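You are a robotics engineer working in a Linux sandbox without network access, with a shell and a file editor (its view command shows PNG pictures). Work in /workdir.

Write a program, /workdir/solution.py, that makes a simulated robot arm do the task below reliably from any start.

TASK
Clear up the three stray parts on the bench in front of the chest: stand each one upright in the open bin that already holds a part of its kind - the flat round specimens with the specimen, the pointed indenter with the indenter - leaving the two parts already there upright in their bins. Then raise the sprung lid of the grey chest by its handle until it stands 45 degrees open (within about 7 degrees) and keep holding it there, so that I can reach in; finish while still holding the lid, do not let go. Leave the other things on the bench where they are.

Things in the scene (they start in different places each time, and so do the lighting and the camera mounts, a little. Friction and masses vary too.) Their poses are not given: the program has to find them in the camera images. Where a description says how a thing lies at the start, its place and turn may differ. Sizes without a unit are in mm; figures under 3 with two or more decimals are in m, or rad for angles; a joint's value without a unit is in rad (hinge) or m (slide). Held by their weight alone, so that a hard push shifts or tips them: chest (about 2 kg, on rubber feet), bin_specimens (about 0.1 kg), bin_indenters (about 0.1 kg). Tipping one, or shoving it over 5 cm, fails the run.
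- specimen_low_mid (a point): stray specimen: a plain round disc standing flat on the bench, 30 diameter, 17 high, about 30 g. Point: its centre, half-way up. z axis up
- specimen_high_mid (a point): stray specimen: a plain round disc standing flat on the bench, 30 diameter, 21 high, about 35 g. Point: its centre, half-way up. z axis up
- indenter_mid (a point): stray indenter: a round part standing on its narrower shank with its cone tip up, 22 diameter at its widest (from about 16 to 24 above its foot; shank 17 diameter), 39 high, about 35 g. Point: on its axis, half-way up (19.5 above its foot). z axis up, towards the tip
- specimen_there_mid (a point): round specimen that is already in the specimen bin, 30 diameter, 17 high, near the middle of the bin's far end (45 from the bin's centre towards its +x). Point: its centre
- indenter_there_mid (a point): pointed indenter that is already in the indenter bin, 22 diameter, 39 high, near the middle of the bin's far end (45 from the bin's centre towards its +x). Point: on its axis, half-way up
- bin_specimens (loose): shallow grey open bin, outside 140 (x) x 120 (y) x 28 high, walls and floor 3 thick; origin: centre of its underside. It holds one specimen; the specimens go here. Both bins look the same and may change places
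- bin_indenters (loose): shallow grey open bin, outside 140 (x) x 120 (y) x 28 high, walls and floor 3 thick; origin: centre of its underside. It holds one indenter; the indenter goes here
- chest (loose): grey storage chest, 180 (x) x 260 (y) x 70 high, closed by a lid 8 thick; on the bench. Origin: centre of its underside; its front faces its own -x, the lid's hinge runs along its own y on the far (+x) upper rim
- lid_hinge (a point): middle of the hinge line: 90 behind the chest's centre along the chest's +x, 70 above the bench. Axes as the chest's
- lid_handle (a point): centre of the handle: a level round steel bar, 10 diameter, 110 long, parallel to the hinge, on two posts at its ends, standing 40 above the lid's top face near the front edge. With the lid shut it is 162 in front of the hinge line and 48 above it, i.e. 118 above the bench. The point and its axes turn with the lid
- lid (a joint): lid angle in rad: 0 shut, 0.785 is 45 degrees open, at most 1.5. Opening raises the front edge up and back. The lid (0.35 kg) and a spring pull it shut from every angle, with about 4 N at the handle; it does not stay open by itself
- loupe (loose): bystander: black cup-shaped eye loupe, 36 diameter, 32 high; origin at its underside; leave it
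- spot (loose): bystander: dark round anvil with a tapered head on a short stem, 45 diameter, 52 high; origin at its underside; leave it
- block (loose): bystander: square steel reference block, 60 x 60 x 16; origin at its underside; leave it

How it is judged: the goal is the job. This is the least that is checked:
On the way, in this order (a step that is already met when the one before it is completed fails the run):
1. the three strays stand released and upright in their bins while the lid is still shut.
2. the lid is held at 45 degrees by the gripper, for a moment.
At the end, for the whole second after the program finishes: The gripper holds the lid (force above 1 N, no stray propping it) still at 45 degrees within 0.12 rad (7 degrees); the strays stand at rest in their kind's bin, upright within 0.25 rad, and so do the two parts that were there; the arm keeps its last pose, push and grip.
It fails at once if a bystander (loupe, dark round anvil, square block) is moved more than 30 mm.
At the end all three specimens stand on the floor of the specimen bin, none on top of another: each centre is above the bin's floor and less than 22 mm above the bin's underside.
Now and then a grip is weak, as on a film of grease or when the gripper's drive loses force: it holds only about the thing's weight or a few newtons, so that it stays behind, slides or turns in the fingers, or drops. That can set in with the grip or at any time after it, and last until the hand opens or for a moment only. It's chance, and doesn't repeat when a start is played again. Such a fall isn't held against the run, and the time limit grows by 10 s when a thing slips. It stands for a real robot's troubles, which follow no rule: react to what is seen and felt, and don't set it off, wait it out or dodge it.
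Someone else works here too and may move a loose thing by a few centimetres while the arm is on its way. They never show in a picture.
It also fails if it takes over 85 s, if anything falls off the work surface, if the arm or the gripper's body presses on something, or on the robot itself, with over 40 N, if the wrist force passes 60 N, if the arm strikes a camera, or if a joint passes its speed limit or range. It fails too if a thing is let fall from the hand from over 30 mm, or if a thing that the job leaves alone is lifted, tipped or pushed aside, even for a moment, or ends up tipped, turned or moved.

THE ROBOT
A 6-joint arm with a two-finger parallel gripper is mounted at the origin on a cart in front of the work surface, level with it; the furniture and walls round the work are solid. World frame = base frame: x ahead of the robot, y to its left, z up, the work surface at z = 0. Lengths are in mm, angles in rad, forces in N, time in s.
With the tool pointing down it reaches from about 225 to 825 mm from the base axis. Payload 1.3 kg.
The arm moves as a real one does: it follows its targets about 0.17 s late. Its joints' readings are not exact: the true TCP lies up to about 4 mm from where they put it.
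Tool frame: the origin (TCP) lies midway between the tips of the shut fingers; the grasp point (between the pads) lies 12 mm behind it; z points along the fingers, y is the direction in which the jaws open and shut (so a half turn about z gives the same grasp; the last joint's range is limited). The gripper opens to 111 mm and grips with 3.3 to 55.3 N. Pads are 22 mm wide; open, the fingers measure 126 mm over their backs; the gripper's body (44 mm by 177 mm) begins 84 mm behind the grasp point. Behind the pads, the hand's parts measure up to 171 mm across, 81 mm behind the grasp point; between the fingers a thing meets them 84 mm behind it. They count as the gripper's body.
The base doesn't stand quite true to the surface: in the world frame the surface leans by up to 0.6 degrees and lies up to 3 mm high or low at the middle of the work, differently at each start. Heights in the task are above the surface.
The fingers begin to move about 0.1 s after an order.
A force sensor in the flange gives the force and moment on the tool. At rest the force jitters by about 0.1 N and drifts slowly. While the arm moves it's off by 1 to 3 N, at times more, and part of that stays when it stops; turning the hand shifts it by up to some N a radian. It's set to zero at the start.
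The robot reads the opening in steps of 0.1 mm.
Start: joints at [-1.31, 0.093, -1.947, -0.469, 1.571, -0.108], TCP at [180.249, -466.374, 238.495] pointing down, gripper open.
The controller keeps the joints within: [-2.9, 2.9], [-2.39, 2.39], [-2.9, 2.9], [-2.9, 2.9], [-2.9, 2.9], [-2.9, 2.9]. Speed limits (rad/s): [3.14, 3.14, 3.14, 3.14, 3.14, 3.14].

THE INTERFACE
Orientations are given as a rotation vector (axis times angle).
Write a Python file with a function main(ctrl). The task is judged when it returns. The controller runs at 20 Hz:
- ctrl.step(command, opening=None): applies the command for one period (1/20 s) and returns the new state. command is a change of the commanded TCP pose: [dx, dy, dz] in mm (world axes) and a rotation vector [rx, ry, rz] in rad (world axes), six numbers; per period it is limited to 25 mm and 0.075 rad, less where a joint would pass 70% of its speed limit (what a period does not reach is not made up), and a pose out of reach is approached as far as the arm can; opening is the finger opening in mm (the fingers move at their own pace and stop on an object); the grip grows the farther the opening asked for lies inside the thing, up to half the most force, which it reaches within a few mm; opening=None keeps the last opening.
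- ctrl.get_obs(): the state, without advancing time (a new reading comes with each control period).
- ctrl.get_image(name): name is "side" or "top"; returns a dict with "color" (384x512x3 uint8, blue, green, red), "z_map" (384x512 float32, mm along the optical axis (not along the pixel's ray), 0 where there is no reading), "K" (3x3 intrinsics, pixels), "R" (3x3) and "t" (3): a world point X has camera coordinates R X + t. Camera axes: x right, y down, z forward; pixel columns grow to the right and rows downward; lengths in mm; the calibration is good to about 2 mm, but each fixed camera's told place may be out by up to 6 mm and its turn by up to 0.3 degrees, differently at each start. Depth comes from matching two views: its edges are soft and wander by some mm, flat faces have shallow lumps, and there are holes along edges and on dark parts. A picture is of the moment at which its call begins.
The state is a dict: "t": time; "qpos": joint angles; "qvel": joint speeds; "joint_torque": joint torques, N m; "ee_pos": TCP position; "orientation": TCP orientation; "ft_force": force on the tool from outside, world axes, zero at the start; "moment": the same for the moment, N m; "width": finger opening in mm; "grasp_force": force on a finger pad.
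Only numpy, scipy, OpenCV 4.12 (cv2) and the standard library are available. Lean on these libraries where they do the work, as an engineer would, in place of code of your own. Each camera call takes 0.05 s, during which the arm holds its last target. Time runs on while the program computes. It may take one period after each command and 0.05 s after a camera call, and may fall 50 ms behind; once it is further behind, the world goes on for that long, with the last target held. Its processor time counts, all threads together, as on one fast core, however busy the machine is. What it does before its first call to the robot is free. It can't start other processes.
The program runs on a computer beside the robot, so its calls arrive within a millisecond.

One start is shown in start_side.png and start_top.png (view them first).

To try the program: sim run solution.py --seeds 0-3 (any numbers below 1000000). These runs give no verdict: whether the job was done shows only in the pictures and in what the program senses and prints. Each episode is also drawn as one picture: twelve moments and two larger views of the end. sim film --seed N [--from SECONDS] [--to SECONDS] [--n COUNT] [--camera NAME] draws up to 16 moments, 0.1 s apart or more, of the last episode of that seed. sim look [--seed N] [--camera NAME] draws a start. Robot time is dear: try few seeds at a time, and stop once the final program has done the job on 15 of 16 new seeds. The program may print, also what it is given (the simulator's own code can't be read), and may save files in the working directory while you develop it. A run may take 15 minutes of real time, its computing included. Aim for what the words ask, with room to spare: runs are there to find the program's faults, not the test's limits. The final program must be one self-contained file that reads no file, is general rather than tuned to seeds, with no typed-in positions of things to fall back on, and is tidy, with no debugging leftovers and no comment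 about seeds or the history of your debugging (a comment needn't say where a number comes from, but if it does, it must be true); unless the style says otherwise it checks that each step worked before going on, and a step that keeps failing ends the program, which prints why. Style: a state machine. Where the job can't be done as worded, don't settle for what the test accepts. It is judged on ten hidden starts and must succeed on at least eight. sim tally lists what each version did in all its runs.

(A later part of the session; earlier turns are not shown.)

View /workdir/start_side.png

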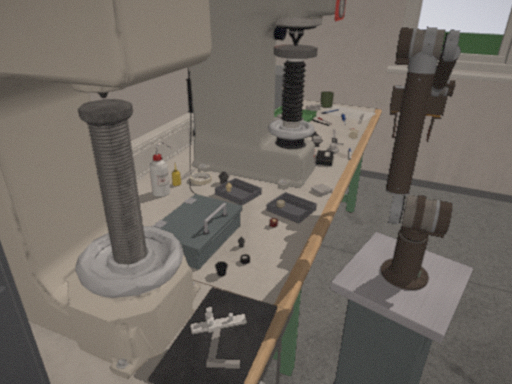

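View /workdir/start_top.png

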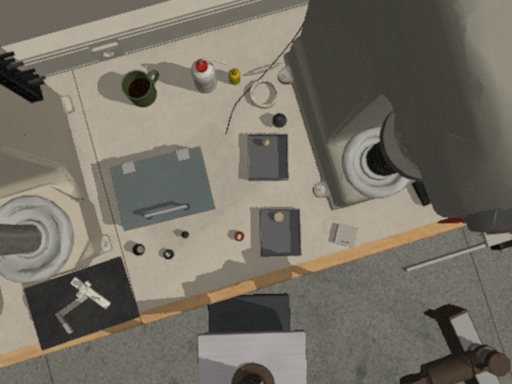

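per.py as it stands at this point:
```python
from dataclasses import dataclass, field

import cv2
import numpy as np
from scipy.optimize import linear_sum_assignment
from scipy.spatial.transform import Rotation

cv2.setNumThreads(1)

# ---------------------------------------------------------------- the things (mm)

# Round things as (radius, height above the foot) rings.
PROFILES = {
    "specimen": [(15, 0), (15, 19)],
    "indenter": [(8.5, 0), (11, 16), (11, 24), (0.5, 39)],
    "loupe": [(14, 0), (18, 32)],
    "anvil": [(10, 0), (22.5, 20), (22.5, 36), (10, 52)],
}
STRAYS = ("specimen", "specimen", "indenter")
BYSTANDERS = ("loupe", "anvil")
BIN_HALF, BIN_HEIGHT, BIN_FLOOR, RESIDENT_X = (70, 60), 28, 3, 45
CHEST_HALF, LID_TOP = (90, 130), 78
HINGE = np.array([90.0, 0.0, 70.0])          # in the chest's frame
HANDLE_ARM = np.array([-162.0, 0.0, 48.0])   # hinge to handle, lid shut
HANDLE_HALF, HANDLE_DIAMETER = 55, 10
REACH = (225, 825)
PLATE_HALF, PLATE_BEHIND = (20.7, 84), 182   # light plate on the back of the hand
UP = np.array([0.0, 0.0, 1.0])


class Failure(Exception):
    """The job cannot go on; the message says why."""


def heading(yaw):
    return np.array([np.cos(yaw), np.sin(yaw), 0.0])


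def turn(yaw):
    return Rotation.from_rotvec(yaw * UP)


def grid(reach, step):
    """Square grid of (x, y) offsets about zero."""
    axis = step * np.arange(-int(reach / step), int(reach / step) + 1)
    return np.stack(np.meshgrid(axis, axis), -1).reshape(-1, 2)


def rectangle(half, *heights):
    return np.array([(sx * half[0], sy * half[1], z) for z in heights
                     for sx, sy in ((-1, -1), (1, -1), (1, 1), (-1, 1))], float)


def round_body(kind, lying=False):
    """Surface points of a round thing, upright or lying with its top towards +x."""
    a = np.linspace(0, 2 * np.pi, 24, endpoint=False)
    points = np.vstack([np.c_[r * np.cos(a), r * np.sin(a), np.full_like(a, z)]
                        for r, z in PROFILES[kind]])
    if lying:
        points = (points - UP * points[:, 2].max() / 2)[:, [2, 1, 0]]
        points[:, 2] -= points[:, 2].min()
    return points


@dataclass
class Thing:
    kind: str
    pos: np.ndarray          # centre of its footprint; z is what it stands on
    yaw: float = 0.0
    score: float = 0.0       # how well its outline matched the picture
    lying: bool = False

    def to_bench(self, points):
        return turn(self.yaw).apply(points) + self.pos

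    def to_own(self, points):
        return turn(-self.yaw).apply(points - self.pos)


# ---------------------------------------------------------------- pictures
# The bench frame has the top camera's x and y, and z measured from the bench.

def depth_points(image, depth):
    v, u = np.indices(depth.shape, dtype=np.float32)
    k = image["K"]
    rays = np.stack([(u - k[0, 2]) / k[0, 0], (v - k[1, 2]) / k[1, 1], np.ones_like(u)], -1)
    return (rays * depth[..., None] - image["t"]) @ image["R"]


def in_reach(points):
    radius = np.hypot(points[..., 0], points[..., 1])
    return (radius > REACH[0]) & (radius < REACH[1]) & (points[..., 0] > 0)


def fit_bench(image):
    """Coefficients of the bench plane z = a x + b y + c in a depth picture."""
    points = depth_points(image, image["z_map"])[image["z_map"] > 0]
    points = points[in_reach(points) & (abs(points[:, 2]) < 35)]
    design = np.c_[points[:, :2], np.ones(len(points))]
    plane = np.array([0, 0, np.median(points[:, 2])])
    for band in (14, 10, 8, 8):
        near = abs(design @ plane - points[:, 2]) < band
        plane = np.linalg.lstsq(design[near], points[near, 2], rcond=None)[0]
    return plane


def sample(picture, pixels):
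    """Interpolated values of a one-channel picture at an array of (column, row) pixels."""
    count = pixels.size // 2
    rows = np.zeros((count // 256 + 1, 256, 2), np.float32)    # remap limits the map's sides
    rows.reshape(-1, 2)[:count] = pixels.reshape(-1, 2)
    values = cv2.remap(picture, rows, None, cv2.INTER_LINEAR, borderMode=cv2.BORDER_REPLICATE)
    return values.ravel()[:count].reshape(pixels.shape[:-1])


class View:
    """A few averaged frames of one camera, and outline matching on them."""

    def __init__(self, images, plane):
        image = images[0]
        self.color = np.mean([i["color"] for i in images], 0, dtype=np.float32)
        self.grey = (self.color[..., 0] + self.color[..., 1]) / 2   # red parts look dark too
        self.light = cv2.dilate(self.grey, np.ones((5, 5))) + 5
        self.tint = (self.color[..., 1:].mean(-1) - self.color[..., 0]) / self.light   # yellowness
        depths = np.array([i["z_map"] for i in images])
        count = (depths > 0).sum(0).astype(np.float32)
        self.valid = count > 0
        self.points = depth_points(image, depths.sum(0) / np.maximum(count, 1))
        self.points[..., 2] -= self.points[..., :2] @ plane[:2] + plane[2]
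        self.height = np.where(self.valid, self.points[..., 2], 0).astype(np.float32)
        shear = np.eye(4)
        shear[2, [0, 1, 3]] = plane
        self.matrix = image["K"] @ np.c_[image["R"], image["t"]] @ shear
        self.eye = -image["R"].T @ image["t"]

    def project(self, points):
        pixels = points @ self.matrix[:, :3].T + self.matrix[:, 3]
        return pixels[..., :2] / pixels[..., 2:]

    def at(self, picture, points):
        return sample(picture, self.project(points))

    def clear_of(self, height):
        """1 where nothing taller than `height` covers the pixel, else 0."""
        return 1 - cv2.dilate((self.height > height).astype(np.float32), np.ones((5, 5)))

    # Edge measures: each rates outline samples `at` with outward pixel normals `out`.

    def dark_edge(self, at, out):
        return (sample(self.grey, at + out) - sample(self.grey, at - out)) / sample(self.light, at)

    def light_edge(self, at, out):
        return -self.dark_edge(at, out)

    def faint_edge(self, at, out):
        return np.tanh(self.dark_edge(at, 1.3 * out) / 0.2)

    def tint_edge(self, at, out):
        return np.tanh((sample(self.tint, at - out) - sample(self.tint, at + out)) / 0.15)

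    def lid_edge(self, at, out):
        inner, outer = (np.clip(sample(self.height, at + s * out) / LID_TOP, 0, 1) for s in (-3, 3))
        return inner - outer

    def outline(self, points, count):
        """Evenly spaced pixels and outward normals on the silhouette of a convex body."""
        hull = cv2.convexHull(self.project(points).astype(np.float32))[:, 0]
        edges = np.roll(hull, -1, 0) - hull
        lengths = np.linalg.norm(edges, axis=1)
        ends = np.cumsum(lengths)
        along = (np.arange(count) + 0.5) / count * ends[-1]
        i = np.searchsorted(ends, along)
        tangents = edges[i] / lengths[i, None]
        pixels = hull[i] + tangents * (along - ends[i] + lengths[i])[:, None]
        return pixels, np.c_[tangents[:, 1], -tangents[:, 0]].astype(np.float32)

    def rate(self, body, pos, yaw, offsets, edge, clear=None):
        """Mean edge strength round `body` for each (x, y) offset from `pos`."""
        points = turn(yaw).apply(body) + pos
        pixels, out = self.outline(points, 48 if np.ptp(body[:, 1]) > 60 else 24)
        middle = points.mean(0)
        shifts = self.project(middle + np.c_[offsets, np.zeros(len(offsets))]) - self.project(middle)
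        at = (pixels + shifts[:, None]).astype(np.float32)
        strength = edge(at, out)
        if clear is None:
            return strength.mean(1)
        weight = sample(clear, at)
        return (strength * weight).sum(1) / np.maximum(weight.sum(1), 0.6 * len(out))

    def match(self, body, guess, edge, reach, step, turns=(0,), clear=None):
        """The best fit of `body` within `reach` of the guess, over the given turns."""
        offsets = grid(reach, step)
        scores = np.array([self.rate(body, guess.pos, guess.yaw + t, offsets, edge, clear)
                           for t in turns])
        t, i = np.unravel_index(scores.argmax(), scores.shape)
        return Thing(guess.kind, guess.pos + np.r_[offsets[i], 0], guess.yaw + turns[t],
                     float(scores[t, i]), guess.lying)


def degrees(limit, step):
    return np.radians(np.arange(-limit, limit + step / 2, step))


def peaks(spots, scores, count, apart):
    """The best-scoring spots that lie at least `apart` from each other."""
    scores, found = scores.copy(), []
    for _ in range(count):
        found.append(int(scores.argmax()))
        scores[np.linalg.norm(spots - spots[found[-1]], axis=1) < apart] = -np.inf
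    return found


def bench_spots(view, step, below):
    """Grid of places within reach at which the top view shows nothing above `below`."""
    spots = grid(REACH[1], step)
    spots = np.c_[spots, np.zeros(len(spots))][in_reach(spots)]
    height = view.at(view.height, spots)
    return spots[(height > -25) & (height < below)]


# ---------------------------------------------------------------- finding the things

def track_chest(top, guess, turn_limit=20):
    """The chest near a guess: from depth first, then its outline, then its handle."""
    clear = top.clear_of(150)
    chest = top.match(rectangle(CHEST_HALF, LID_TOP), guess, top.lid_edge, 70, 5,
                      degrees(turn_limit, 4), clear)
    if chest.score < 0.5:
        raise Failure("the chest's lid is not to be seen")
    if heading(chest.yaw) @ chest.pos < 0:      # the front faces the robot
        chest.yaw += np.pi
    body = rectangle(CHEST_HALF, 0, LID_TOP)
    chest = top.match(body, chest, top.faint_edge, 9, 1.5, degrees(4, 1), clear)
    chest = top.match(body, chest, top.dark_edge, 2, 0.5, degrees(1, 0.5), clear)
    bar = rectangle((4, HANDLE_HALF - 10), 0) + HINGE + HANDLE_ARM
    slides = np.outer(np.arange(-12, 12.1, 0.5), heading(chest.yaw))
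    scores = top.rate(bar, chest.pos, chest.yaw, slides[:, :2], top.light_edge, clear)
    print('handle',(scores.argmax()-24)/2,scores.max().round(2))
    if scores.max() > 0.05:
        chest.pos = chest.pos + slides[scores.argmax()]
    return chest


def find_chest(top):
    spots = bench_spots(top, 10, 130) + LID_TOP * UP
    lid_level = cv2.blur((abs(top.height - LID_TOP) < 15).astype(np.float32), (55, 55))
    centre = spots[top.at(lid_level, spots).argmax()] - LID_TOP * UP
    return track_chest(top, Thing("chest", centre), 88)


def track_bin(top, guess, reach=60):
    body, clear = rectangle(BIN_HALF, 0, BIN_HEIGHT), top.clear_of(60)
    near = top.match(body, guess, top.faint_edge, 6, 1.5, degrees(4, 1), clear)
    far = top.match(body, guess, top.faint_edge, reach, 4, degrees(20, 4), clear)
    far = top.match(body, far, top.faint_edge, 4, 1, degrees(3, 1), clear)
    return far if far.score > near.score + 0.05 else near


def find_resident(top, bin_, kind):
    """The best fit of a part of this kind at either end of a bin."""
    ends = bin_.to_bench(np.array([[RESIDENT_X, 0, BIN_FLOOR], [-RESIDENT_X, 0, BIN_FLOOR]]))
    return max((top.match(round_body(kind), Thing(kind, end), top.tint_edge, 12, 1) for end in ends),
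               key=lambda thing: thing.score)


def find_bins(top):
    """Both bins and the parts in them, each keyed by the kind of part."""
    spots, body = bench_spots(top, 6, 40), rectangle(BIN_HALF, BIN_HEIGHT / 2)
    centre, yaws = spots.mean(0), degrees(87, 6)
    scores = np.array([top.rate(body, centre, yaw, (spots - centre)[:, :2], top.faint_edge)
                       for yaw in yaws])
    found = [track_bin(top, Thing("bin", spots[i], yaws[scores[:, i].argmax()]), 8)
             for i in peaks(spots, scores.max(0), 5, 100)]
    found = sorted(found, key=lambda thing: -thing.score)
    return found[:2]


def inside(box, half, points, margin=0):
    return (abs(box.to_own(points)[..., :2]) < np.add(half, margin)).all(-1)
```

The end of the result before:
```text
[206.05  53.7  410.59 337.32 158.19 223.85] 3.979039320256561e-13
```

```bash
cd /workdir; cat > solution.py <<'E'
"""Put three stray parts into their bins, then hold the chest's lid 45 degrees open.

Things are found by fitting their known outlines to the colour pictures; depth gives the
bench plane, the chest's rough place and the clutter. The hand is tied to the top camera by
the light plate on its back and by one touch on the bench. `Job` is the state machine.
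Lengths are in mm, angles in rad, forces in N.
"""
from collections import Counter
from dataclasses import dataclass, replace

import cv2
import numpy as np
from scipy.optimize import linear_sum_assignment
from scipy.spatial.transform import Rotation

# ---------------------------------------------------------------- the things

# Round things as rings of (radius, height above the foot).
PROFILES = {
    "specimen": [(15, 0), (15, 19)],
    "indenter": [(8.5, 0), (11, 16), (11, 24), (0.5, 39)],
    "loupe": [(14, 0), (18, 32)],
    "anvil": [(10, 0), (22.5, 20), (22.5, 36), (10, 52)],
}
DIAMETER = {"specimen": 30, "indenter": 22}
GRIP_HEIGHT = {"specimen": 4.5, "indenter": 9.0}   # fingertips above the part's foot
STRAYS = ("specimen", "specimen", "indenter")
BYSTANDERS = ("loupe", "anvil")
BIN_HALF, BIN_HEIGHT, BIN_FLOOR, RESIDENT_X = (70, 60), 28, 3, 45
BIN_SLOTS = [(-22, 27), (-22, -27), (-30, 0), (0, 0), (10, 32), (10, -32), (-38, 30), (-38, -30)]
CHEST_HALF, LID_TOP, LID_OVERHANG = (90, 130), 78, 5
HINGE = np.array([90.0, 0.0, 70.0])          # in the chest's frame
HANDLE_ARM = np.array([-162.0, 0.0, 48.0])   # hinge to handle, lid shut
HANDLE_HALF, HANDLE_DIAMETER = 55, 10
LID_GOAL = np.radians(45)

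# ---------------------------------------------------------------- the robot

PERIOD = 0.05
REACH = (225, 825)
SHOULDER_HEIGHT, SHOULDER_OFFSET, WRIST_LINK, TOOL_LENGTH = 206, 54, 158, 224
PAD_HALF, FINGER_THICKNESS = 11, 7.5
BODY_HALF, BODY_BEHIND = (22, 88.5), 93
PLATE_HALF, PLATE_BEHIND = (20.7, 84), 182   # light plate on the back of the hand
LOOKOUT = np.array([270.0, 0.0, 170.0])      # here the arm hides nothing from the top camera
YAW_RANGE = (-np.pi - 0.4, 0.4)              # jaw directions that keep the last joint in range
FREE_SPEED, CARRY_SPEED, TURN_SPEED = 360, 230, 1.35
TOUCH_FORCE = 3.0
UP = np.array([0.0, 0.0, 1.0])


class Failure(Exception):
    """The job cannot go on; the message says why."""


# ---------------------------------------------------------------- geometry
# The bench frame has the top camera's x and y, and z measured from the bench. A hand pose
# is (x, y, z, yaw of the jaws' axis, tilt about that axis) in this frame.

def heading(yaw):
    return np.array([np.cos(yaw), np.sin(yaw), 0.0])


def turn(yaw):
    return Rotation.from_rotvec(yaw * UP)


def hand_rotation(pose):
    pointing_down = Rotation.from_matrix([[0, 1, 0], [1, 0, 0], [0, 0, -1]])
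    return turn(pose[3]) * pointing_down * Rotation.from_rotvec([0, pose[4], 0])


def usable_yaw(yaw, near):
    """Of the jaw directions equal to `yaw` up to half turns, the usable one nearest `near`."""
    options = [y for y in yaw + np.pi * np.arange(-4, 5) if YAW_RANGE[0] <= y <= YAW_RANGE[1]]
    return min(options, key=lambda y: abs(y - near))


def wrist_has_room(pose):
    """Whether the joint behind the wrist stays clear of the shoulder and of the bench."""
    axis = hand_rotation(pose).apply(UP)
    wrist = pose[:3] - TOOL_LENGTH * axis
    radius = np.hypot(*wrist[:2])
    link = np.array([-axis[2], axis[:2] @ wrist[:2] / radius])
    joint = np.array([np.sqrt(max(radius ** 2 - SHOULDER_OFFSET ** 2, 0)), wrist[2]])
    joint -= WRIST_LINK * link / np.linalg.norm(link)
    stretch = np.hypot(joint[0], joint[1] - SHOULDER_HEIGHT)
    return 165 < stretch < 720 and joint[0] > 90 and joint[1] > 120


def grid(reach, step):
    """Square grid of horizontal offsets about zero."""
    axis = step * np.arange(-int(reach / step), int(reach / step) + 1)
    return lattice(axis, axis, [0])


def lattice(xs, ys, zs):
    return np.stack(np.meshgrid(xs, ys, zs), -1).reshape(-1, 3).astype(float)


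def degrees(limit, step):
    return np.radians(np.arange(-limit, limit + step / 2, step))


def rectangle(half, *heights):
    return lattice([-half[0], half[0]], [-half[1], half[1]], heights)


def ring(radius, height):
    angles = np.linspace(0, 2 * np.pi, 24, endpoint=False)
    return np.c_[radius * np.cos(angles), radius * np.sin(angles), np.full(24, height)]


def round_body(kind, lying=False):
    """Surface points of a round thing, upright or lying with its top towards +x."""
    points = np.vstack([ring(*r) for r in PROFILES[kind]])
    if lying:
        points = (points - UP * points[:, 2].max() / 2)[:, ::-1]
        points[:, 2] -= points[:, 2].min()
    return points


def in_reach(points):
    radius = np.hypot(points[..., 0], points[..., 1])
    return (radius > REACH[0]) & (radius < REACH[1]) & (points[..., 0] > 0)


def apart(points, point):
    return np.linalg.norm((points - point)[..., :2], axis=-1)


@dataclass(eq=False)
class Thing:
    kind: str
    pos: np.ndarray          # middle of its footprint, at the height of what it stands on
    yaw: float = 0.0
    lying: bool = False
    score: float = 0.0       # how well its outline matched the picture

    def to_bench(self, points):
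        return turn(self.yaw).apply(points) + self.pos

    def to_own(self, points):
        return turn(-self.yaw).apply(points - self.pos)

    def covers(self, points, half, margin=0):
        return (abs(self.to_own(points)[..., :2]) < np.add(half, margin)).all(-1)

    def body(self):
        return round_body(self.kind, self.lying)

    def become(self, other):
        self.pos, self.yaw, self.lying, self.score = other.pos, other.yaw, other.lying, other.score


def handle_point(chest, angle):
    return chest.to_bench(HINGE + Rotation.from_rotvec([0, angle, 0]).apply(HANDLE_ARM))


# ---------------------------------------------------------------- pictures

def depth_points(image, depth):
    v, u = np.indices(depth.shape, dtype=np.float32)
    k = image["K"]
    rays = np.stack([(u - k[0, 2]) / k[0, 0], (v - k[1, 2]) / k[1, 1], np.ones_like(u)], -1)
    return (rays * depth[..., None] - image["t"]) @ image["R"]


def fit_plane(points, plane, bands):
    """Refit the plane z = a x + b y + c to the points in ever narrower bands about it."""
    design = np.c_[points[:, :2], np.ones(len(points))]
    for band in bands:
        near = abs(design @ plane - points[:, 2]) < band
        plane = np.linalg.lstsq(design[near], points[near, 2], rcond=None)[0]
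    return plane


def fit_bench(image):
    points = depth_points(image, image["z_map"])[image["z_map"] > 0]
    points = points[in_reach(points) & (abs(points[:, 2]) < 35)]
    return fit_plane(points, np.median(points[:, 2]) * UP, (14, 10, 8, 8))


def sample(picture, pixels):
    """Interpolated values of a one-channel picture at an array of (column, row) pixels."""
    count = pixels.size // 2
    rows = np.zeros((count // 256 + 1, 256, 2), np.float32)    # remap limits the map's sides
    rows.reshape(-1, 2)[:count] = pixels.reshape(-1, 2)
    values = cv2.remap(picture, rows, None, cv2.INTER_LINEAR, borderMode=cv2.BORDER_REPLICATE)
    return values.ravel()[:count].reshape(pixels.shape[:-1])


class View:
    """A few averaged frames of one camera, and outline matching on them."""

    def __init__(self, images, plane):
        image = images[0]
        blue, green, red = cv2.split(np.mean([i["color"] for i in images], 0, dtype=np.float32))
        self.grey = (blue + green) / 2          # without red, so that a red part looks dark too
        self.light = cv2.dilate(self.grey, np.ones((5, 5))) + 5
        self.yellow = ((red + green) / 2 - blue) / self.light
        depths = np.array([i["z_map"] for i in images])
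        count = (depths > 0).sum(0)
        self.valid = count > 0
        self.points = depth_points(image, depths.sum(0) / np.maximum(count, 1))
        self.points[..., 2] -= self.points[..., :2] @ plane[:2] + plane[2]
        self.height = np.where(self.valid, self.points[..., 2], 0).astype(np.float32)
        shear = np.eye(4)
        shear[2, [0, 1, 3]] = plane
        self.matrix = image["K"] @ np.c_[image["R"], image["t"]] @ shear
        self.eye = -image["R"].T @ image["t"]

    def project(self, points):
        pixels = points @ self.matrix[:, :3].T + self.matrix[:, 3]
        return pixels[..., :2] / pixels[..., 2:]

    def at(self, picture, points):
        return sample(picture, self.project(points))

    def clear_of(self, height):
        """1 where nothing taller than `height` covers the pixel, else 0."""
        return 1 - cv2.dilate((self.height > height).astype(np.float32), np.ones((5, 5)))

    # Edge measures: each rates the outline pixels `at`, whose outward normals are `out`.

    def dark_edge(self, at, out):
        return (sample(self.grey, at + out) - sample(self.grey, at - out)) / sample(self.light, at)

    def light_edge(self, at, out):
        return -self.dark_edge(at, out)

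    def faint_edge(self, at, out):
        return np.tanh(self.dark_edge(at, 1.3 * out) / 0.2)

    def yellow_edge(self, at, out):
        return np.tanh((sample(self.yellow, at - out) - sample(self.yellow, at + out)) / 0.15)

    def lid_edge(self, at, out):
        inner, outer = (np.clip(sample(self.height, at + s * out) / LID_TOP, 0, 1) for s in (-3, 3))
        return inner - outer

    def outline(self, points):
        """Evenly spaced pixels and outward normals on the silhouette of a convex body."""
        hull = cv2.convexHull(self.project(points).astype(np.float32))[:, 0]
        edges = np.roll(hull, -1, 0) - hull
        lengths = np.linalg.norm(edges, axis=1)
        ends = np.cumsum(lengths)
        count = 48 if ends[-1] > 60 else 24
        along = (np.arange(count) + 0.5) / count * ends[-1]
        i = np.searchsorted(ends, along)
        tangents = edges[i] / lengths[i, None]
        pixels = hull[i] + tangents * (along - ends[i] + lengths[i])[:, None]
        return pixels.astype(np.float32), np.c_[tangents[:, 1], -tangents[:, 0]]

    def rate(self, body, spots, edge, clear=None):
        """Mean edge strength round `body` placed at each of the spots."""
        centre, middle = spots.mean(0), body.mean(0)
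        pixels, out = self.outline(body + centre)
        shifts = self.project(spots + middle) - self.project(centre + middle)
        at = pixels + shifts[:, None].astype(np.float32)
        strength = edge(at, out)
        if clear is None:
            return strength.mean(1)
        weight = sample(clear, at)
        return (strength * weight).sum(1) / np.maximum(weight.sum(1), 0.6 * len(out))

    def match(self, body, guess, edge, offsets, turns=(0,), clear=None):
        """The best fit of `body` over the given offsets and turns from the guess."""
        spots = guess.pos + offsets
        scores = np.array([self.rate(turn(guess.yaw + t).apply(body), spots, edge, clear)
                           for t in turns])
        t, i = np.unravel_index(scores.argmax(), scores.shape)
        return replace(guess, pos=spots[i], yaw=guess.yaw + turns[t], score=float(scores[t, i]))

    def spots(self, step, below):
        """Grid of places within reach that show the bench or something lower than `below`."""
        spots = grid(REACH[1], step)
        spots = spots[in_reach(spots)]
        height = self.at(self.height, spots)
        return spots[(height > -25) & (height < below)]


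def peaks(spots, scores, count, spacing):
    """Indices of the best-scoring spots that lie at least `spacing` from each other."""
    scores, found = scores.copy(), []
    for _ in range(count):
        found.append(int(scores.argmax()))
        scores[apart(spots, spots[found[-1]]) < spacing] = -np.inf
    return found


def best(things):
    return max(things, key=lambda thing: thing.score)


# ---------------------------------------------------------------- finding the things

def chest_body():
    return np.vstack([rectangle(CHEST_HALF, 0, LID_TOP),
                      rectangle(CHEST_HALF, LID_TOP) - [LID_OVERHANG, 0, 0]])


def track_chest(top, guess, turn_limit=20):
    """The chest near a guess: from depth first, then by its outline, then by its handle."""
    clear = top.clear_of(150)
    chest = top.match(rectangle(CHEST_HALF, LID_TOP), guess, top.lid_edge, grid(70, 5),
                      degrees(turn_limit, 4), clear)
    if chest.score < 0.4:
        raise Failure("the chest's shut lid is not to be seen")
    if heading(chest.yaw) @ chest.pos < 0:      # its front faces the robot
        chest.yaw += np.pi
    chest = top.match(chest_body(), chest, top.faint_edge, grid(9, 1.5), degrees(4, 1), clear)
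    chest = top.match(chest_body(), chest, top.dark_edge, grid(2, 0.5), degrees(1, 0.5), clear)
    bar = rectangle((4, HANDLE_HALF - 10), 0) + HINGE + HANDLE_ARM
    slides = np.outer(np.arange(-10, 10.1, 0.5), heading(chest.yaw))
    by_handle = top.match(bar, chest, top.light_edge, slides, clear=clear)
    return by_handle if by_handle.score > 0.06 else chest


def find_chest(top):
    spots = top.spots(10, 130)
    lid_level = cv2.blur((abs(top.height - LID_TOP) < 15).astype(np.float32), (55, 55))
    centre = spots[top.at(lid_level, spots + LID_TOP * UP).argmax()]
    return track_chest(top, Thing("chest", centre), 88)


def track_bin(top, guess, reach=64):
    """The bin near a guess; a distant fit has to be clearly better than the one in place."""
    body, clear = rectangle(BIN_HALF, 0, BIN_HEIGHT), top.clear_of(60)
    near = top.match(body, guess, top.faint_edge, grid(4, 1), degrees(2, 1), clear)
    far = top.match(body, guess, top.faint_edge, grid(reach, 4), degrees(20, 4), clear)
    far = top.match(body, far, top.faint_edge, grid(4, 1), degrees(3, 1), clear)
    return far if far.score > near.score + 0.08 else near


def find_resident(top, bin_, kind):
    """The best fit of a brass or cream part of this kind at either end of a bin."""
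    ends = bin_.to_bench(lattice([-RESIDENT_X, RESIDENT_X], [0], [BIN_FLOOR]))
    return best(top.match(round_body(kind), Thing(kind, end), top.yellow_edge, grid(12, 1))
                for end in ends)


def find_bins(top):
    """The two bins and the parts already in them, both keyed by the kind of part."""
    spots, body, yaws = top.spots(6, 40), rectangle(BIN_HALF, BIN_HEIGHT / 2), degrees(87, 6)
    scores = np.array([top.rate(turn(yaw).apply(body), spots, top.faint_edge) for yaw in yaws])
    found = [track_bin(top, Thing("bin", spots[i], yaws[scores[:, i].argmax()]), 8)
             for i in peaks(spots, scores.max(0), 4, 100)]
    found = sorted(found, key=lambda thing: -thing.score)[:2]
    if found[1].score < 0.62:
        raise Failure("two bins were not found")
    kinds = list(DIAMETER)
    fits = [[find_resident(top, bin_, kind) for bin_ in found] for kind in kinds]
    bins, residents = {}, {}
    for k, b in zip(*linear_sum_assignment([[-fit.score for fit in row] for row in fits])):
        bin_, resident = found[b], fits[k][b]
        if resident.score < 0.4:
            raise Failure(f"no bin is seen to hold a {kinds[k]}")
        if bin_.to_own(resident.pos)[0] < 0:
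            bin_.yaw += np.pi
        bins[kinds[k]], residents[kinds[k]] = bin_, resident
    return bins, residents


def find_round_things(top, side, spots):
    """The strays and the round bystanders, told apart by their outlines in both views."""
    scores = np.max([top.rate(round_body(kind), spots, top.dark_edge) for kind in PROFILES], 0)
    wanted, fits, totals = STRAYS + BYSTANDERS, [], []
    for i in peaks(spots, scores, 8, 35):
        above = {kind: top.match(round_body(kind), Thing(kind, spots[i]), top.dark_edge,
                                 grid(5, 0.5)) for kind in PROFILES}
        beside = {kind: side.match(fit.body(), fit, side.dark_edge, grid(28, 2)).score
                  for kind, fit in above.items()}
        fits.append([above[kind] for kind in wanted])
        totals.append([above[kind].score + 0.5 * beside[kind] for kind in wanted])
    chosen = [fits[i][k] for k, i in zip(*linear_sum_assignment(-np.transpose(totals)))]
    strays, bystanders = chosen[:len(STRAYS)], chosen[len(STRAYS):]
    for stray in strays:
        if stray.score < 0.33:
            raise Failure(f"a stray {stray.kind} was not found")
    return strays, [thing for thing in bystanders if thing.score > 0.3]


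class Scene:
    """What is believed to be on the bench, and its upkeep from new top views."""

    def __init__(self, top, side, hand):
        self.first = top
        self.chest = find_chest(top)
        self.bins, self.residents = find_bins(top)
        spots = top.spots(3, 60)
        self.parts, self.bystanders = find_round_things(top, side, spots[~self.boxed(spots, 5)])
        points = top.points[top.valid & (top.height > 22) & (top.height < 400)]
        known = self.boxed(points, 22)
        for thing in self.round_things():
            known |= apart(points, thing.pos) < 38
        for share in np.linspace(0, 1, 8):      # the arm itself, from its base to the hand
            known |= apart(points, share * hand) < 160
        self.clutter = points[~known]

    def round_things(self):
        return self.parts + self.bystanders + list(self.residents.values())

    def boxed(self, points, margin):
        """Which points lie over the chest or a bin."""
        boxes = [(self.chest, CHEST_HALF)] + [(b, BIN_HALF) for b in self.bins.values()]
        return np.any([box.covers(points, half, margin) for box, half in boxes], 0)

    def floor_height(self, point):
        return BIN_FLOOR * any(b.covers(point, BIN_HALF) for b in self.bins.values())

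    def is_put_away(self, part):
        return not part.lying and self.bins[part.kind].covers(part.pos, BIN_HALF, -8)

    def follow_bin(self, top, kind):
        """Refit a bin, carrying its contents along."""
        old, new = self.bins[kind], track_bin(top, self.bins[kind])
        if new.score < 0.45:
            return False
        for thing in self.round_things():
            if old.covers(thing.pos, BIN_HALF):
                thing.pos = new.to_bench(old.to_own(thing.pos))
        self.bins[kind] = new
        return True

    def follow_bystanders(self, top):
        for thing in self.bystanders:
            self.search(top, thing, thing.pos + grid(63, 3), 0.38)

    def follow_part(self, top, part):
        return self.search(top, part, part.pos + grid(63, 3), 0.2)

    def recover_part(self, top, part):
        """Look for a part wherever the picture has grown darker since the start."""
        darker = cv2.blur(top.grey, (5, 5)) / cv2.blur(self.first.grey + 1, (5, 5))
        spots = top.spots(3, 60)
        return self.search(top, part, spots[top.at(darker, spots) < 0.85], 0.2, pull=0)

    def search(self, top, thing, spots, least_score, pull=0.0015):
        """Move `thing` to its best fit among the spots; `pull` is the cost per mm moved."""
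        for other in self.round_things():
            if other is not thing:
                spots = spots[apart(spots, other.pos) > 20]
        spots = spots[~self.chest.covers(spots, CHEST_HALF)]
        if not len(spots):
            return False
        clear, fits = top.clear_of(60), []
        postures = [(False, [0], [0])]
        if thing.kind in DIAMETER:
            postures.append((True, degrees(75, 30), degrees(175, 10)))
        for lying, yaws, turns in postures:
            body = round_body(thing.kind, lying)
            scores = np.max([top.rate(turn(yaw).apply(body), spots, top.dark_edge, clear)
                             for yaw in yaws], 0) - pull * apart(spots, thing.pos)
            spot = spots[scores.argmax()]
            guess = Thing(thing.kind, np.r_[spot[:2], self.floor_height(spot)], lying=lying)
            fit = top.match(body, guess, top.dark_edge, grid(5, 1), turns, clear)
            fits.append(top.match(body, fit, top.dark_edge, grid(1, 0.5), clear=clear))
        fit = max(fits, key=lambda f: f.score - pull * apart(f.pos, thing.pos))
        DBG('search', thing.kind, thing.pos, [(f.pos.round(1), round(f.score, 2), round(f.yaw, 2)) for f in fits])
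        if fit.score < least_score:
            return False
        thing.become(fit)
        return True

    def bare_spots(self, top, near):
        """Places on the bare bench, the roomy ones closest to `near` first."""
        height, spots = cv2.blur(top.height, (5, 5)), top.spots(10, 10)
        bare = (abs(height) < 10) & (top.grey > 0.75 * np.median(top.at(top.grey, spots)))
        pixels_per_mm = np.linalg.norm(np.diff(top.project(near + np.eye(3)[:2]), axis=0)) / 2 ** 0.5
        room = top.at(cv2.distanceTransform(bare.astype(np.uint8), cv2.DIST_L2, 5), spots)
        room /= pixels_per_mm
        cost = apart(spots, near) - 10 * np.minimum(room, 55)
        usable = (room > 30) & ~self.boxed(spots, 30) & (np.hypot(*spots.T[:2]) > 380)
        return spots[usable][cost[usable].argsort()]


# ---------------------------------------------------------------- room for the hand

def hand_points(*openings):
    """Surface points of the hand in the tool frame, with the fingers at each opening."""
    across = [s * (o / 2 + t) for o in openings for s in (-1, 1) for t in (0, FINGER_THICKNESS)]
    fingers = lattice(np.linspace(-PAD_HALF, PAD_HALF, 5), across, -np.arange(0, BODY_BEHIND, 9))
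    body = lattice(np.linspace(-1, 1, 5) * BODY_HALF[0], np.linspace(-1, 1, 17) * BODY_HALF[1],
                   np.linspace(-PLATE_BEHIND, -BODY_BEHIND, 4))
    return np.vstack([fingers, body, ring(40, -TOOL_LENGTH), ring(40, -TOOL_LENGTH - 50)])


class HeightMap:
    """The heights of everything on the bench, also grown sideways by several margins."""

    CELL, CORNER, SHAPE = 2.5, np.array([0, -750]), (600, 400)
    MARGINS = (2.5, 5, 7.5, 10, 12.5, 15)

    def __init__(self, scene, without=None):
        self.heights = np.zeros(self.SHAPE, np.float32)
        for bin_ in scene.bins.values():
            self.paint(bin_.to_bench(rectangle(BIN_HALF, BIN_HEIGHT)))
            self.paint(bin_.to_bench(rectangle(np.subtract(BIN_HALF, 4), BIN_FLOOR)))
        for thing in scene.round_things():
            if thing is not without:
                self.paint(thing.to_bench(thing.body()))
        self.paint(scene.chest.to_bench(chest_body()))
        self.paint(scene.chest.to_bench(rectangle((6, HANDLE_HALF + 6), 5) + HINGE + HANDLE_ARM))
        np.maximum.at(self.heights, self.cells(scene.clutter), scene.clutter[:, 2])
        self.grown = {}
        for margin in self.MARGINS:
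            size = 2 * round(margin / self.CELL) + 1
            kernel = cv2.getStructuringElement(cv2.MORPH_ELLIPSE, (size, size))
            self.grown[margin] = cv2.dilate(self.heights, kernel)

    def cells(self, points):
        index = np.rint((points[..., :2] - self.CORNER) / self.CELL).astype(np.int32)
        return index[..., 1].clip(0, self.SHAPE[0] - 1), index[..., 0].clip(0, self.SHAPE[1] - 1)

    def paint(self, points):
        hull = cv2.convexHull(np.stack(self.cells(points)[::-1], -1))
        cv2.fillConvexPoly(self.heights, hull, float(points[:, 2].max()))

    def lowest(self, pose, points, margin):
        """The least TCP height at which the tool-frame `points` clear everything."""
        points = hand_rotation(pose).apply(points)
        return (self.grown[margin][self.cells(points + pose[:3])] - points[:, 2]).max()

    def clearance(self, pose, points):
        """The widest sideways margin that the hand keeps, coming straight down to `pose`."""
        return max([m for m in self.MARGINS if self.lowest(pose, points, m) < pose[2] + 1] + [0])

    def safe_height(self, poses, points):
        return max(self.lowest(pose, points, 12.5) for pose in poses) + 12

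    def route(self, start, goal, points):
        """Corners of a short way between two poses that goes round tall things, and its height."""
        def rated(corners):
            legs = list(zip(corners, corners[1:]))
            poses = [pose for a, b in legs for pose in np.linspace(
                a, b, 2 + int(apart(a, b) / 15 + 6 * abs(a - b)[3:].max()))]
            height = max(self.safe_height(poses, points), min(start[2], goal[2]))
            length = sum(apart(a, b) + 80 for a, b in legs)
            return length + 8 * height, corners, height

        routes = [rated([start, goal])]
        if routes[0][2] > max(start[2], goal[2], LID_TOP):
            for share in (0.3, 0.5, 0.7):
                for shift in lattice([-120, -60, 0], [-120, -60, 0, 60], [0]):
                    via = start + share * (goal - start) + np.r_[shift, 0, 0]
                    if wrist_has_room(np.r_[via[:2], 50, via[3:]]):
                        routes.append(rated([start, via, goal]))
        return min(routes, key=lambda route: route[0])[1:]


@dataclass
class Grasp:
    pose: np.ndarray
    opening: float
    upright: bool            # whether the part can be stood upright from this grasp
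    foot: np.ndarray         # in the tool frame: the point of the part to set down
    body: np.ndarray         # in the tool frame: the part's surface


def plan_grasp(heights, part, yaw_now):
    """The roomiest grasp of a part. A lying part is taken with the hand leaning over its top,
    so that a quarter turn stands it up; failing that, from straight above."""
    width, postures = DIAMETER[part.kind], []
    if part.lying:
        yaw = usable_yaw(part.yaw + np.pi / 2, yaw_now)
        top_side = np.sign(np.sin(yaw - part.yaw))
        for lean in np.radians([45, 35, 55]):
            tilt = -top_side * lean
            corner = hand_rotation([0, 0, 0, yaw, tilt]).apply([top_side * PAD_HALF, 0, 0])
            corner *= -np.sign(corner[2])
            postures.append((part.pos - corner + 2 * UP, yaw, tilt, 20 - 10 * abs(lean - np.pi / 4)))
        postures.append((part.pos + 4 * UP, yaw, 0, 0))
    else:
        for yaw in degrees(82.5, 7.5):
            yaw = usable_yaw(yaw, yaw_now)
            postures.append((part.pos + GRIP_HEIGHT[part.kind] * UP, yaw, 0, -3 * abs(yaw - yaw_now)))
    options = []
    for slack in (50, 36, 24, 14):
        points = hand_points(width + slack, width + slack / 2, width)
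        for tip, yaw, tilt, merit in postures:
            pose = np.r_[tip, yaw, tilt]
            room = heights.clearance(pose, points)
            if room >= (5 if tilt else 2.5) and wrist_has_room(pose):
                options.append((merit + min(room, slack / 2) + slack / 12, pose, width + slack))
    if not options:
        raise Failure(f"there is no room to grasp the {part.kind}")
    _, pose, opening = max(options, key=lambda option: option[0])
    foot = np.zeros(3)
    if pose[4]:
        foot = np.array([part.body()[:, 0].min(), 0, width / 2])
    to_tool = hand_rotation(pose).inv()
    return Grasp(pose, opening, bool(pose[4]) or not part.lying,
                 to_tool.apply(part.to_bench(foot) - pose[:3]),
                 to_tool.apply(part.to_bench(part.body()) - pose[:3]))


def plan_release(heights, grasp, kind, spots, yaws):
    """The roomiest pose that sets the held part down on one of the spots; earlier spots and
    yaws win ties. Returns the pose and its spot."""
    tilt = grasp.pose[4] - np.sign(grasp.pose[4]) * np.pi / 2
    points = np.vstack([hand_points(DIAMETER[kind], DIAMETER[kind] + 16), grasp.body])
    options = []
    for rank, yaw in enumerate(yaws):
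        foot = hand_rotation([0, 0, 0, yaw, tilt]).apply(grasp.foot)
        for spot in spots:
            pose = np.r_[spot - foot, yaw, tilt]
            if wrist_has_room(pose):
                room = heights.clearance(pose, points)
                options.append((min(room, 10) - 0.1 * rank, room, pose, spot))
    _, room, pose, spot = max(options, key=lambda option: option[0], default=(0, 0, None, None))
    if room == 0:
        raise Failure(f"there is no room to set the {kind} down")
    return pose, spot


# ---------------------------------------------------------------- the arm

class Arm:
    """Smooth and guarded moves in the bench frame."""

    def __init__(self, ctrl, plane):
        self.ctrl, self.plane = ctrl, plane
        self.offset = np.zeros(3)       # the robot's reading less the bench frame's
        self.obs = ctrl.get_obs()
        self.opening = self.obs["width"]
        self.resync()

    def to_robot(self, point):
        return point + self.offset + UP * (point[:2] @ self.plane[:2] + self.plane[2])

    @property
    def position(self):
        """Where the TCP is measured to be."""
        point = self.obs["ee_pos"] - self.offset
        return point - UP * (point[:2] @ self.plane[:2] + self.plane[2])

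    @property
    def rotation(self):
        return Rotation.from_rotvec(self.obs["orientation"])

    @property
    def width(self):
        return self.obs["width"]

    def resync(self):
        """Take the arm's pose at rest as the commanded one."""
        x_axis, jaws, _ = self.rotation.as_matrix().T
        yaw = (np.arctan2(jaws[1], jaws[0]) + 1.5 * np.pi) % (2 * np.pi) - 1.5 * np.pi
        self.pose = np.r_[self.position, yaw, np.arcsin(x_axis[2])]
        self.sent = self.obs["ee_pos"].copy(), self.rotation

    def shift_frame(self, change):
        self.offset = self.offset + change
        self.pose = self.pose - np.r_[change, 0, 0]

    def step(self, pose):
        position, rotation = self.to_robot(pose[:3]), hand_rotation(pose)
        command = np.r_[position - self.sent[0], (rotation * self.sent[1].inv()).as_rotvec()]
        self.obs = self.ctrl.step(command, self.opening)
        self.pose, self.sent = np.array(pose, float), (position, rotation)
        LOG(self)

    def wait(self, seconds):
        for _ in range(round(seconds / PERIOD)):
            self.step(self.pose)

    def follow(self, path, seconds, abort=None):
        """Ease along path(0..1). False if `abort` called the move off."""
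        for share in np.linspace(0, 1, int(np.ceil(seconds / PERIOD)) + 1)[1:]:
            self.step(path(share * share * (3 - 2 * share)))
            if abort and abort():
                return False
        return True

    def move(self, goal, speed=FREE_SPEED, abort=None):
        start, change = self.pose, goal - self.pose
        distance, angle = np.linalg.norm(change[:3]), np.linalg.norm(change[3:])
        seconds = max(1.5 * distance / speed, 1.5 * angle / TURN_SPEED, np.sqrt(distance / 300))
        return self.follow(lambda share: start + share * change, seconds, abort)

    def move_to_height(self, height, speed=FREE_SPEED, abort=None):
        return self.move(np.r_[self.pose[:2], height, self.pose[3:]], speed, abort)

    def travel(self, heights, goal, points, speed=FREE_SPEED, abort=None):
        """Go to `goal` above the things on the way. The goal is raised to that height if lower."""
        corners, height = heights.route(self.pose, goal, points)
        if self.pose[2] < height - 1 and not self.move_to_height(height, speed, abort):
            return False
        return all(self.move(np.r_[c[:2], max(c[2], height), c[3:]], speed, abort)
                   for c in corners[1:])

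    def settle(self, tolerance=1.2):
        """Wait until the arm has reached its commanded pose."""
        goal = self.pose
        for _ in range(3):
            for _ in range(16):
                lag = (self.rotation * hand_rotation(goal).inv()).magnitude()
                if np.linalg.norm(self.position - goal[:3]) < tolerance and lag < 0.02:
                    return
                self.step(goal)
            DBG('resync', self.position - goal[:3], lag)
            self.resync()
            self.move(goal)
        raise Failure("the arm does not reach its target")

    def feel_down(self, expected, overshoot):
        """Creep down until something is touched. The height of the touch, or None."""
        free = self.obs["ft_force"][2]
        while self.position[2] > expected - overshoot and self.pose[2] > expected - overshoot - 6:
            stride = 1.1 if self.pose[2] > expected + 3 else 0.5
            self.step(self.pose - [0, 0, stride, 0, 0])
            if self.obs["ft_force"][2] - free > TOUCH_FORCE:
                touched = self.position[2]
                self.step(np.r_[self.pose[:2], touched + 0.3, self.pose[3:]])
                return touched
            free += 0.2 * (self.obs["ft_force"][2] - free)
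        return None

    def open_to(self, opening):
        self.opening = opening
        for _ in range(20):
            self.step(self.pose)
            if abs(self.width - opening) < 3:
                break

    def close_on(self, width):
        """Shut the fingers, gently over the last stretch. Whether they hold that width."""
        self.open_to(min(self.opening, width + 20))
        while self.opening > max(width - 10, 0):
            self.opening = max(self.opening - 3, 0)
            self.step(self.pose)
        self.opening = 0
        self.wait(0.25)
        return abs(self.width - width) < 3.5 and self.obs["grasp_force"] > 0.3

    def is_empty(self):
        return self.width < 6


# ---------------------------------------------------------------- the job

class Job:
    """The state machine: every state is a method that returns the next state."""

    TRIES = 5

    def __init__(self, ctrl):
        self.ctrl = ctrl
        self.tries = Counter()
        self.arm = self.scene = self.top = None
        self.part = self.grasp = self.release = self.spot = None

    def run(self):
        state = self.survey
        while state:
            DBG('STATE', state.__name__, round(self.ctrl.get_obs()['t'], 2))
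            state = state()

    # Helpers

    def count_try(self, key, what):
        self.tries[key] += 1
        if self.tries[key] > self.TRIES:
            raise Failure(f"{what} failed {self.TRIES} times")

    def view(self, camera, frames=2):
        images = [self.ctrl.get_image(camera) for _ in range(frames)]
        SAVE(self, camera, images)
        return View(images, self.arm.plane)

    def align_hand(self, top, reach):
        """Correct the hand's x and y from where the top camera sees its plate."""
        arm = self.arm
        plate = arm.rotation.apply(rectangle(PLATE_HALF, -PLATE_BEHIND))
        fit = Thing("plate", arm.position)
        clear = top.clear_of(arm.position[2] + PLATE_BEHIND + 35)
        for offsets in (grid(reach, 1), grid(1, 0.25)):
            fit = top.match(plate, fit, top.light_edge, offsets, clear=clear)
        DBG('plate', arm.position - fit.pos, fit.score)
        if fit.score > 0.2:
            arm.shift_frame(arm.position - fit.pos)
        return fit.score > 0.2

    def lookout_beside(self, heights, pose, points):
        """A pose close to a grasp in which the hand does not hide the part from above."""
        sight = pose[:3] + (self.top.eye - pose[:3]) * 250 / self.top.eye[2]
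        options = []
        for side in (-1, 1):
            way = heading(pose[3] + side * np.pi / 2)
            hover = np.r_[(sight + 85 * way)[:2], 0, pose[3], 0]
            hover[2] = max(heights.safe_height([hover], points), 60)
            if way @ pose[:3] < 0.7 * np.hypot(*pose[:2]) and wrist_has_room(hover):
                options.append(hover)
        return min(options, key=lambda hover: apart(hover, pose) + 2 * hover[2], default=None)

    def lost_part(self):
        print(f"The {self.part.kind} slipped out of the fingers; looking for it.")
        self.part.pos = self.arm.position * [1, 1, 0]
        return self.look

    # States

    def survey(self):
        images = [self.ctrl.get_image("top") for _ in range(3)]
        self.arm = Arm(self.ctrl, fit_bench(images[0]))
        SAVE(self, 'top', images)
        self.top = View(images, self.arm.plane)
        self.scene = Scene(self.top, self.view("side"), self.arm.position)
        DBG(self.scene.chest, *self.scene.bins.items(), *self.scene.round_things(), sep='\n')
        return self.calibrate

    def calibrate(self):
        """Find the hand in the top view, and the bench's height by touching it."""
        arm, scene = self.arm, self.scene
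        self.count_try("calibrate", "calibrating the hand")
        arm.opening = 2
        arm.move(np.r_[LOOKOUT[:2], arm.pose[2], -np.pi + 0.4, 0])
        self.top = top = self.view("top", 1)
        heights, points = HeightMap(scene), hand_points(arm.opening)
        middle = np.mean([part.pos for part in scene.parts], 0)
        poses = (np.r_[spot, -np.pi + 0.4, 0] + [0, 0, 3, 0, 0] for spot in scene.bare_spots(top, middle))
        pose = next((p for p in poses if heights.clearance(p, points) >= 15), None)
        if pose is None:
            raise Failure("there is no bare spot on the bench to touch")
        arm.travel(heights, pose + [0, 0, 60, 0, 0], points)
        arm.wait(0.4)
        arm.resync()
        if not self.align_hand(self.view("top"), 20):
            raise Failure("the hand is not seen where it should be")
        arm.move(pose + [0, 0, 13, 0, 0])
        arm.wait(0.2)
        touched = arm.feel_down(0, 22)
        if touched is None:
            raise Failure("the bench was not felt where it is seen")
        DBG('touch', touched, pose)
        arm.shift_frame(touched * UP)
        return self.choose

    def look(self):
        """Stand back and check where everything is and whether the parts stand upright."""
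        arm, scene = self.arm, self.scene
        arm.travel(HeightMap(scene, without=self.part),
                   np.r_[LOOKOUT, usable_yaw(arm.pose[3], arm.pose[3]), 0], hand_points(arm.opening))
        arm.wait(0.1)
        self.top = top = self.view("top", 3)
        scene.chest = track_chest(top, scene.chest)
        for kind in scene.bins:
            if not scene.follow_bin(top, kind):
                raise Failure(f"the {kind} bin is no longer seen")
        scene.follow_bystanders(top)
        for part in sorted(scene.parts, key=lambda part: part is self.part):
            if not (scene.follow_part(top, part) or scene.recover_part(top, part)):
                raise Failure(f"a {part.kind} is nowhere to be seen")
        return self.choose

    def choose(self):
        left = [part for part in self.scene.parts if not self.scene.is_put_away(part)]
        if not left:
            self.part = None
            return self.approach_handle
        self.part = min(left, key=lambda part: apart(part.pos, self.scene.bins[part.kind].pos))
        self.count_try(self.part, f"putting the {self.part.kind} away")
        return self.approach_part

    def approach_part(self):
        """Look at the part again from close by, then move over it."""
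        arm, scene, part = self.arm, self.scene, self.part
        heights = HeightMap(scene)
        grasp = plan_grasp(HeightMap(scene, without=part), part, arm.pose[3])
        arm.opening = grasp.opening
        hover = self.lookout_beside(heights, grasp.pose, hand_points(arm.opening))
        if hover is not None:
            arm.travel(heights, hover, hand_points(arm.opening))
            arm.wait(0.25)
            top = self.view("top")
            self.align_hand(top, 4)
            scene.follow_bystanders(top)
            if not scene.search(top, part, part.pos + grid(63, 3), 0.7 * part.score):
                return self.look
        side = self.view("side", 1)
        before = side.match(part.body(), part, side.dark_edge, grid(28, 2))
        self.grasp = grasp = plan_grasp(HeightMap(scene, without=part), part, arm.pose[3])
        arm.opening = grasp.opening
        DBG(grasp.pose, grasp.opening)
        arm.travel(HeightMap(scene), grasp.pose + [0, 0, 52, 0, 0], hand_points(arm.opening))
        arm.settle(2.5)
        side = self.view("side", 1)
        after = side.match(part.body(), before, side.dark_edge, grid(4, 2))
        DBG('side', before.score, after.score)
        if before.score > 0.25 and after.score < 0.45 * before.score:
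            print(f"The {part.kind} has been moved; looking again.")
            return self.choose
        return self.grip_part

    def grip_part(self):
        arm, part, pose = self.arm, self.part, self.grasp.pose
        if pose[4]:         # a leaning finger's corner has to reach almost to the floor
            arm.move(pose + [0, 0, 7, 0, 0], 200)
            arm.settle()
            arm.feel_down(pose[2] - 2, 6)
            arm.move_to_height(arm.pose[2] + 1.5)
        else:
            arm.move(pose, 200)
        arm.settle(1.5)
        if arm.close_on(DIAMETER[part.kind]):
            DBG('grip', arm.width, arm.obs['grasp_force'], arm.position - pose[:3])
            return self.carry
        print(f"The fingers shut to {arm.width:.1f} mm, not on the {part.kind}; looking again.")
        arm.open_to(self.grasp.opening)
        arm.move_to_height(arm.pose[2] + 50)
        return self.look

    def plan_destination(self, heights):
        """Into the bin if the part will stand; otherwise onto the bench, turned for a regrasp."""
        part, now = self.part, self.arm.pose[3]
        yaws = sorted(np.arange(*YAW_RANGE, 0.2), key=lambda yaw: abs(yaw - now))
        if self.grasp.upright:
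            bin_ = self.scene.bins[part.kind]
            spots = bin_.to_bench(np.array([(*slot, BIN_FLOOR) for slot in BIN_SLOTS], float))
            yaws = [usable_yaw(bin_.yaw, now)] + yaws
        else:
            spots = self.scene.bare_spots(self.top, part.pos)[:20]
            yaws = [usable_yaw(np.arctan2(spots[0, 1], spots[0, 0]), now)]
        self.release, self.spot = plan_release(heights, self.grasp, part.kind, spots, yaws)

    def carry(self):
        """Take the part to its place, and look at the bin again on arriving."""
        arm, scene, part = self.arm, self.scene, self.part
        points = np.vstack([hand_points(DIAMETER[part.kind]), self.grasp.body])
        part.pos = np.zeros(3)
        for _ in range(self.TRIES):
            heights = HeightMap(scene, without=part)
            self.plan_destination(heights)
            DBG('release', self.release)
            if apart(arm.pose, self.release) < 8 and abs(arm.pose - self.release)[3:].max() < 0.1:
                return self.set_down
            if not arm.travel(heights, self.release + [0, 0, 38, 0, 0], points, CARRY_SPEED,
                              arm.is_empty):
                return self.lost_part()
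            arm.wait(0.15)
            if self.grasp.upright:
                scene.follow_bin(self.view("top", 1), part.kind)
                DBG(scene.bins[part.kind])
        raise Failure(f"the {part.kind} bin does not stay in one place")

    def set_down(self):
        arm, part, pose = self.arm, self.part, self.release
        arm.move(np.r_[pose[:2], arm.pose[2:3], pose[3:]])
        arm.move(pose + [0, 0, 14, 0, 0], 150)
        if arm.is_empty():
            return self.lost_part()
        touched = arm.feel_down(pose[2], 6)
        DBG('set', touched, pose[2], arm.width)
        part.pos, part.lying = self.spot, not self.grasp.upright
        arm.open_to(DIAMETER[part.kind] + 16)
        arm.move_to_height(arm.pose[2] + 45, 200)
        return self.look

    def approach_handle(self):
        """Hover over the handle and look at the chest again from there."""
        arm, scene = self.arm, self.scene
        self.count_try("lid", "raising the lid")
        arm.opening = 80
        for _ in range(self.TRIES):
            hover = np.r_[handle_point(scene.chest, 0) + 22 * UP,
                          usable_yaw(scene.chest.yaw, arm.pose[3]), 0]
            if apart(arm.pose, hover) < 8 and abs(arm.pose[3] - hover[3]) < 0.1:
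                return self.grip_handle
            arm.travel(HeightMap(scene), hover, hand_points(arm.opening))
            arm.wait(0.3)
            top = self.view("top")
            self.align_hand(top, 4)
            DBG(scene.chest)
            scene.chest = track_chest(top, scene.chest)
            DBG(scene.chest)
        raise Failure("the chest does not stay in one place")

    def lid_pose(self, angle):
        """The hand's pose at a lid angle. It keeps pointing down: the bar turns in the jaws."""
        chest = self.scene.chest
        return np.r_[handle_point(chest, angle) - 16 * UP, usable_yaw(chest.yaw, self.arm.pose[3]), 0]

    def swing_lid(self, start, end, abort=None):
        def path(share):
            self.lid_angle = start + share * (end - start)
            return self.lid_pose(self.lid_angle)
        return self.arm.follow(path, 0.4 + 3 * abs(end - start), abort)

    def handle_slipped(self):
        return abs(self.arm.width - HANDLE_DIAMETER) > 3.5

    def grip_handle(self):
        arm = self.arm
        arm.move(self.lid_pose(0), 150)
        arm.settle()
        if arm.close_on(HANDLE_DIAMETER):
            return self.raise_lid
        print(f"The fingers shut to {arm.width:.1f} mm, not on the handle; looking again.")
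        return self.leave_handle

    def leave_handle(self):
        self.arm.open_to(50)
        self.arm.move_to_height(self.arm.pose[2] + 50)
        return self.look

    def raise_lid(self):
        if self.swing_lid(0, LID_GOAL, self.handle_slipped):
            return self.hold_lid
        return self.lid_slipped

    def lid_slipped(self):
        print("The handle slipped in the fingers; taking hold again.")
        if not self.arm.is_empty():
            self.swing_lid(self.lid_angle, 0, self.arm.is_empty)
        return self.leave_handle

    def hold_lid(self):
        """Confirm from the lid's slope in the top view that it is held at the goal."""
        self.arm.wait(0.6)
        top, chest = self.view("top", 3), self.scene.chest
        points = chest.to_own(top.points[top.valid]) - HINGE
        along, above = np.hypot(points[:, 0], points[:, 2]), points[:, 2]
        on_lid = (abs(abs(points[:, 1]) - 95) < 20) & (along > 70) & (along < 150) & (above > -10)
        angle = np.median(np.arctan2(above, -points[:, 0])[on_lid]
                          - np.arcsin((LID_TOP - HINGE[2]) / along[on_lid])) if on_lid.any() else 0
        self.arm.wait(0.2)
        DBG('lid', np.degrees(angle), on_lid.sum(), self.arm.obs['grasp_force'], self.arm.width)
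        if self.handle_slipped() or abs(angle - LID_GOAL) > np.radians(5):
            return self.lid_slipped
        print(f"Done: the parts are in their bins and the lid is held at "
              f"{np.degrees(angle):.0f} degrees.")
        return None


def main(ctrl):
    cv2.setNumThreads(1)
    try:
        Job(ctrl).run()
    except Failure as failure:
        print(f"Stopped: {failure}.")
E
cp solution.py src.py
cat > mk.py <<'E'
# dev.py = src.py with logging hooks; solution.py = src.py with the hook lines removed
import re,sys
s=open('src.py').read()
open('solution.py','w').write(''.join(l for l in s.splitlines(True) if not re.match(r'\s*(DBG|LOG|SAVE)\(',l)))
hook='''
import pickle,traceback
np.set_printoptions(precision=2,suppress=True,linewidth=200)
_L=[];_I=[];_T=[]
def DBG(*a,sep=' '): _T.append(sep.join(str(x) for x in a))
def LOG(a): _L.append(dict(a.obs,pose=a.pose.copy(),pos=a.position,op=a.opening))
def SAVE(j,c,im): _I.append((c,im,j.ctrl.get_obs(),j.arm.plane))
_main=main
_print=print
def print(*a): _T.append('>>> '+str(a[0]));_print(*a)
def main(ctrl):
    tag='%d'%(abs(ctrl.get_obs()['ee_pos'].sum())*1e4%1e5)
    try:_main(ctrl)
    except Exception: print(traceback.format_exc())
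    _print('tag',tag,'t',ctrl.get_obs()['t'])
    open('d/r%s.txt'%tag,'w').write('\\n'.join(_T)+'\\n')
    pickle.dump((_L,_I),open('d/r%s.pkl'%tag,'wb'))
'''
extra=open(sys.argv[1]).read() if len(sys.argv)>1 else ''
open('dev.py','w').write(s+hook+extra)
E
python3 mk.py; cat > t4.py <<'E'
from dev import *
import dev,glob,time
for f in sorted(glob.glob('d/g*')):
    D=pickle.load(open(f,'rb'));t=time.process_time()
    pl=fit_bench(D['top'][0]);top=View(D['top'][:3],pl);side=View(D['side'][:2],pl)
    s=Scene(top,side,D['obs']['ee_pos']);t1=time.process_time()
    print(f+' %.2f chest %.2f'%(t1-t,s.chest.score)+str([(x.kind[:4],x.pos[:2].round(),round(x.score,2)) for x in s.parts+s.bystanders]))
    print(s.bare_spots(top,np.mean([p.pos for p in s.parts],0))[0])
    for p in s.parts:
        t=time.process_time();h=HeightMap(s,p);t1=time.process_time();g=plan_grasp(h,p,-2.7);t2=time.process_time()
        b=s.bins[p.kind];r,sp=plan_release(h,g,p.kind,b.to_bench(np.array([(*x,3.) for x in BIN_SLOTS])),[usable_yaw(b.yaw,g.pose[3])]+list(np.arange(*YAW_RANGE,.2)));t3=time.process_time()
        c,z=h.route(g.pose,r+[0,0,38,0,0],np.vstack([hand_points(30),g.body]));t4=time.process_time()
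        print('   '+str((g.pose,g.opening,h.clearance(g.pose,hand_points(g.opening)),r,len(c),round(z),np.diff([t,t1,t2,t3,t4]))))
E
export OMP_NUM_THREADS=1; python3 t4.py
```

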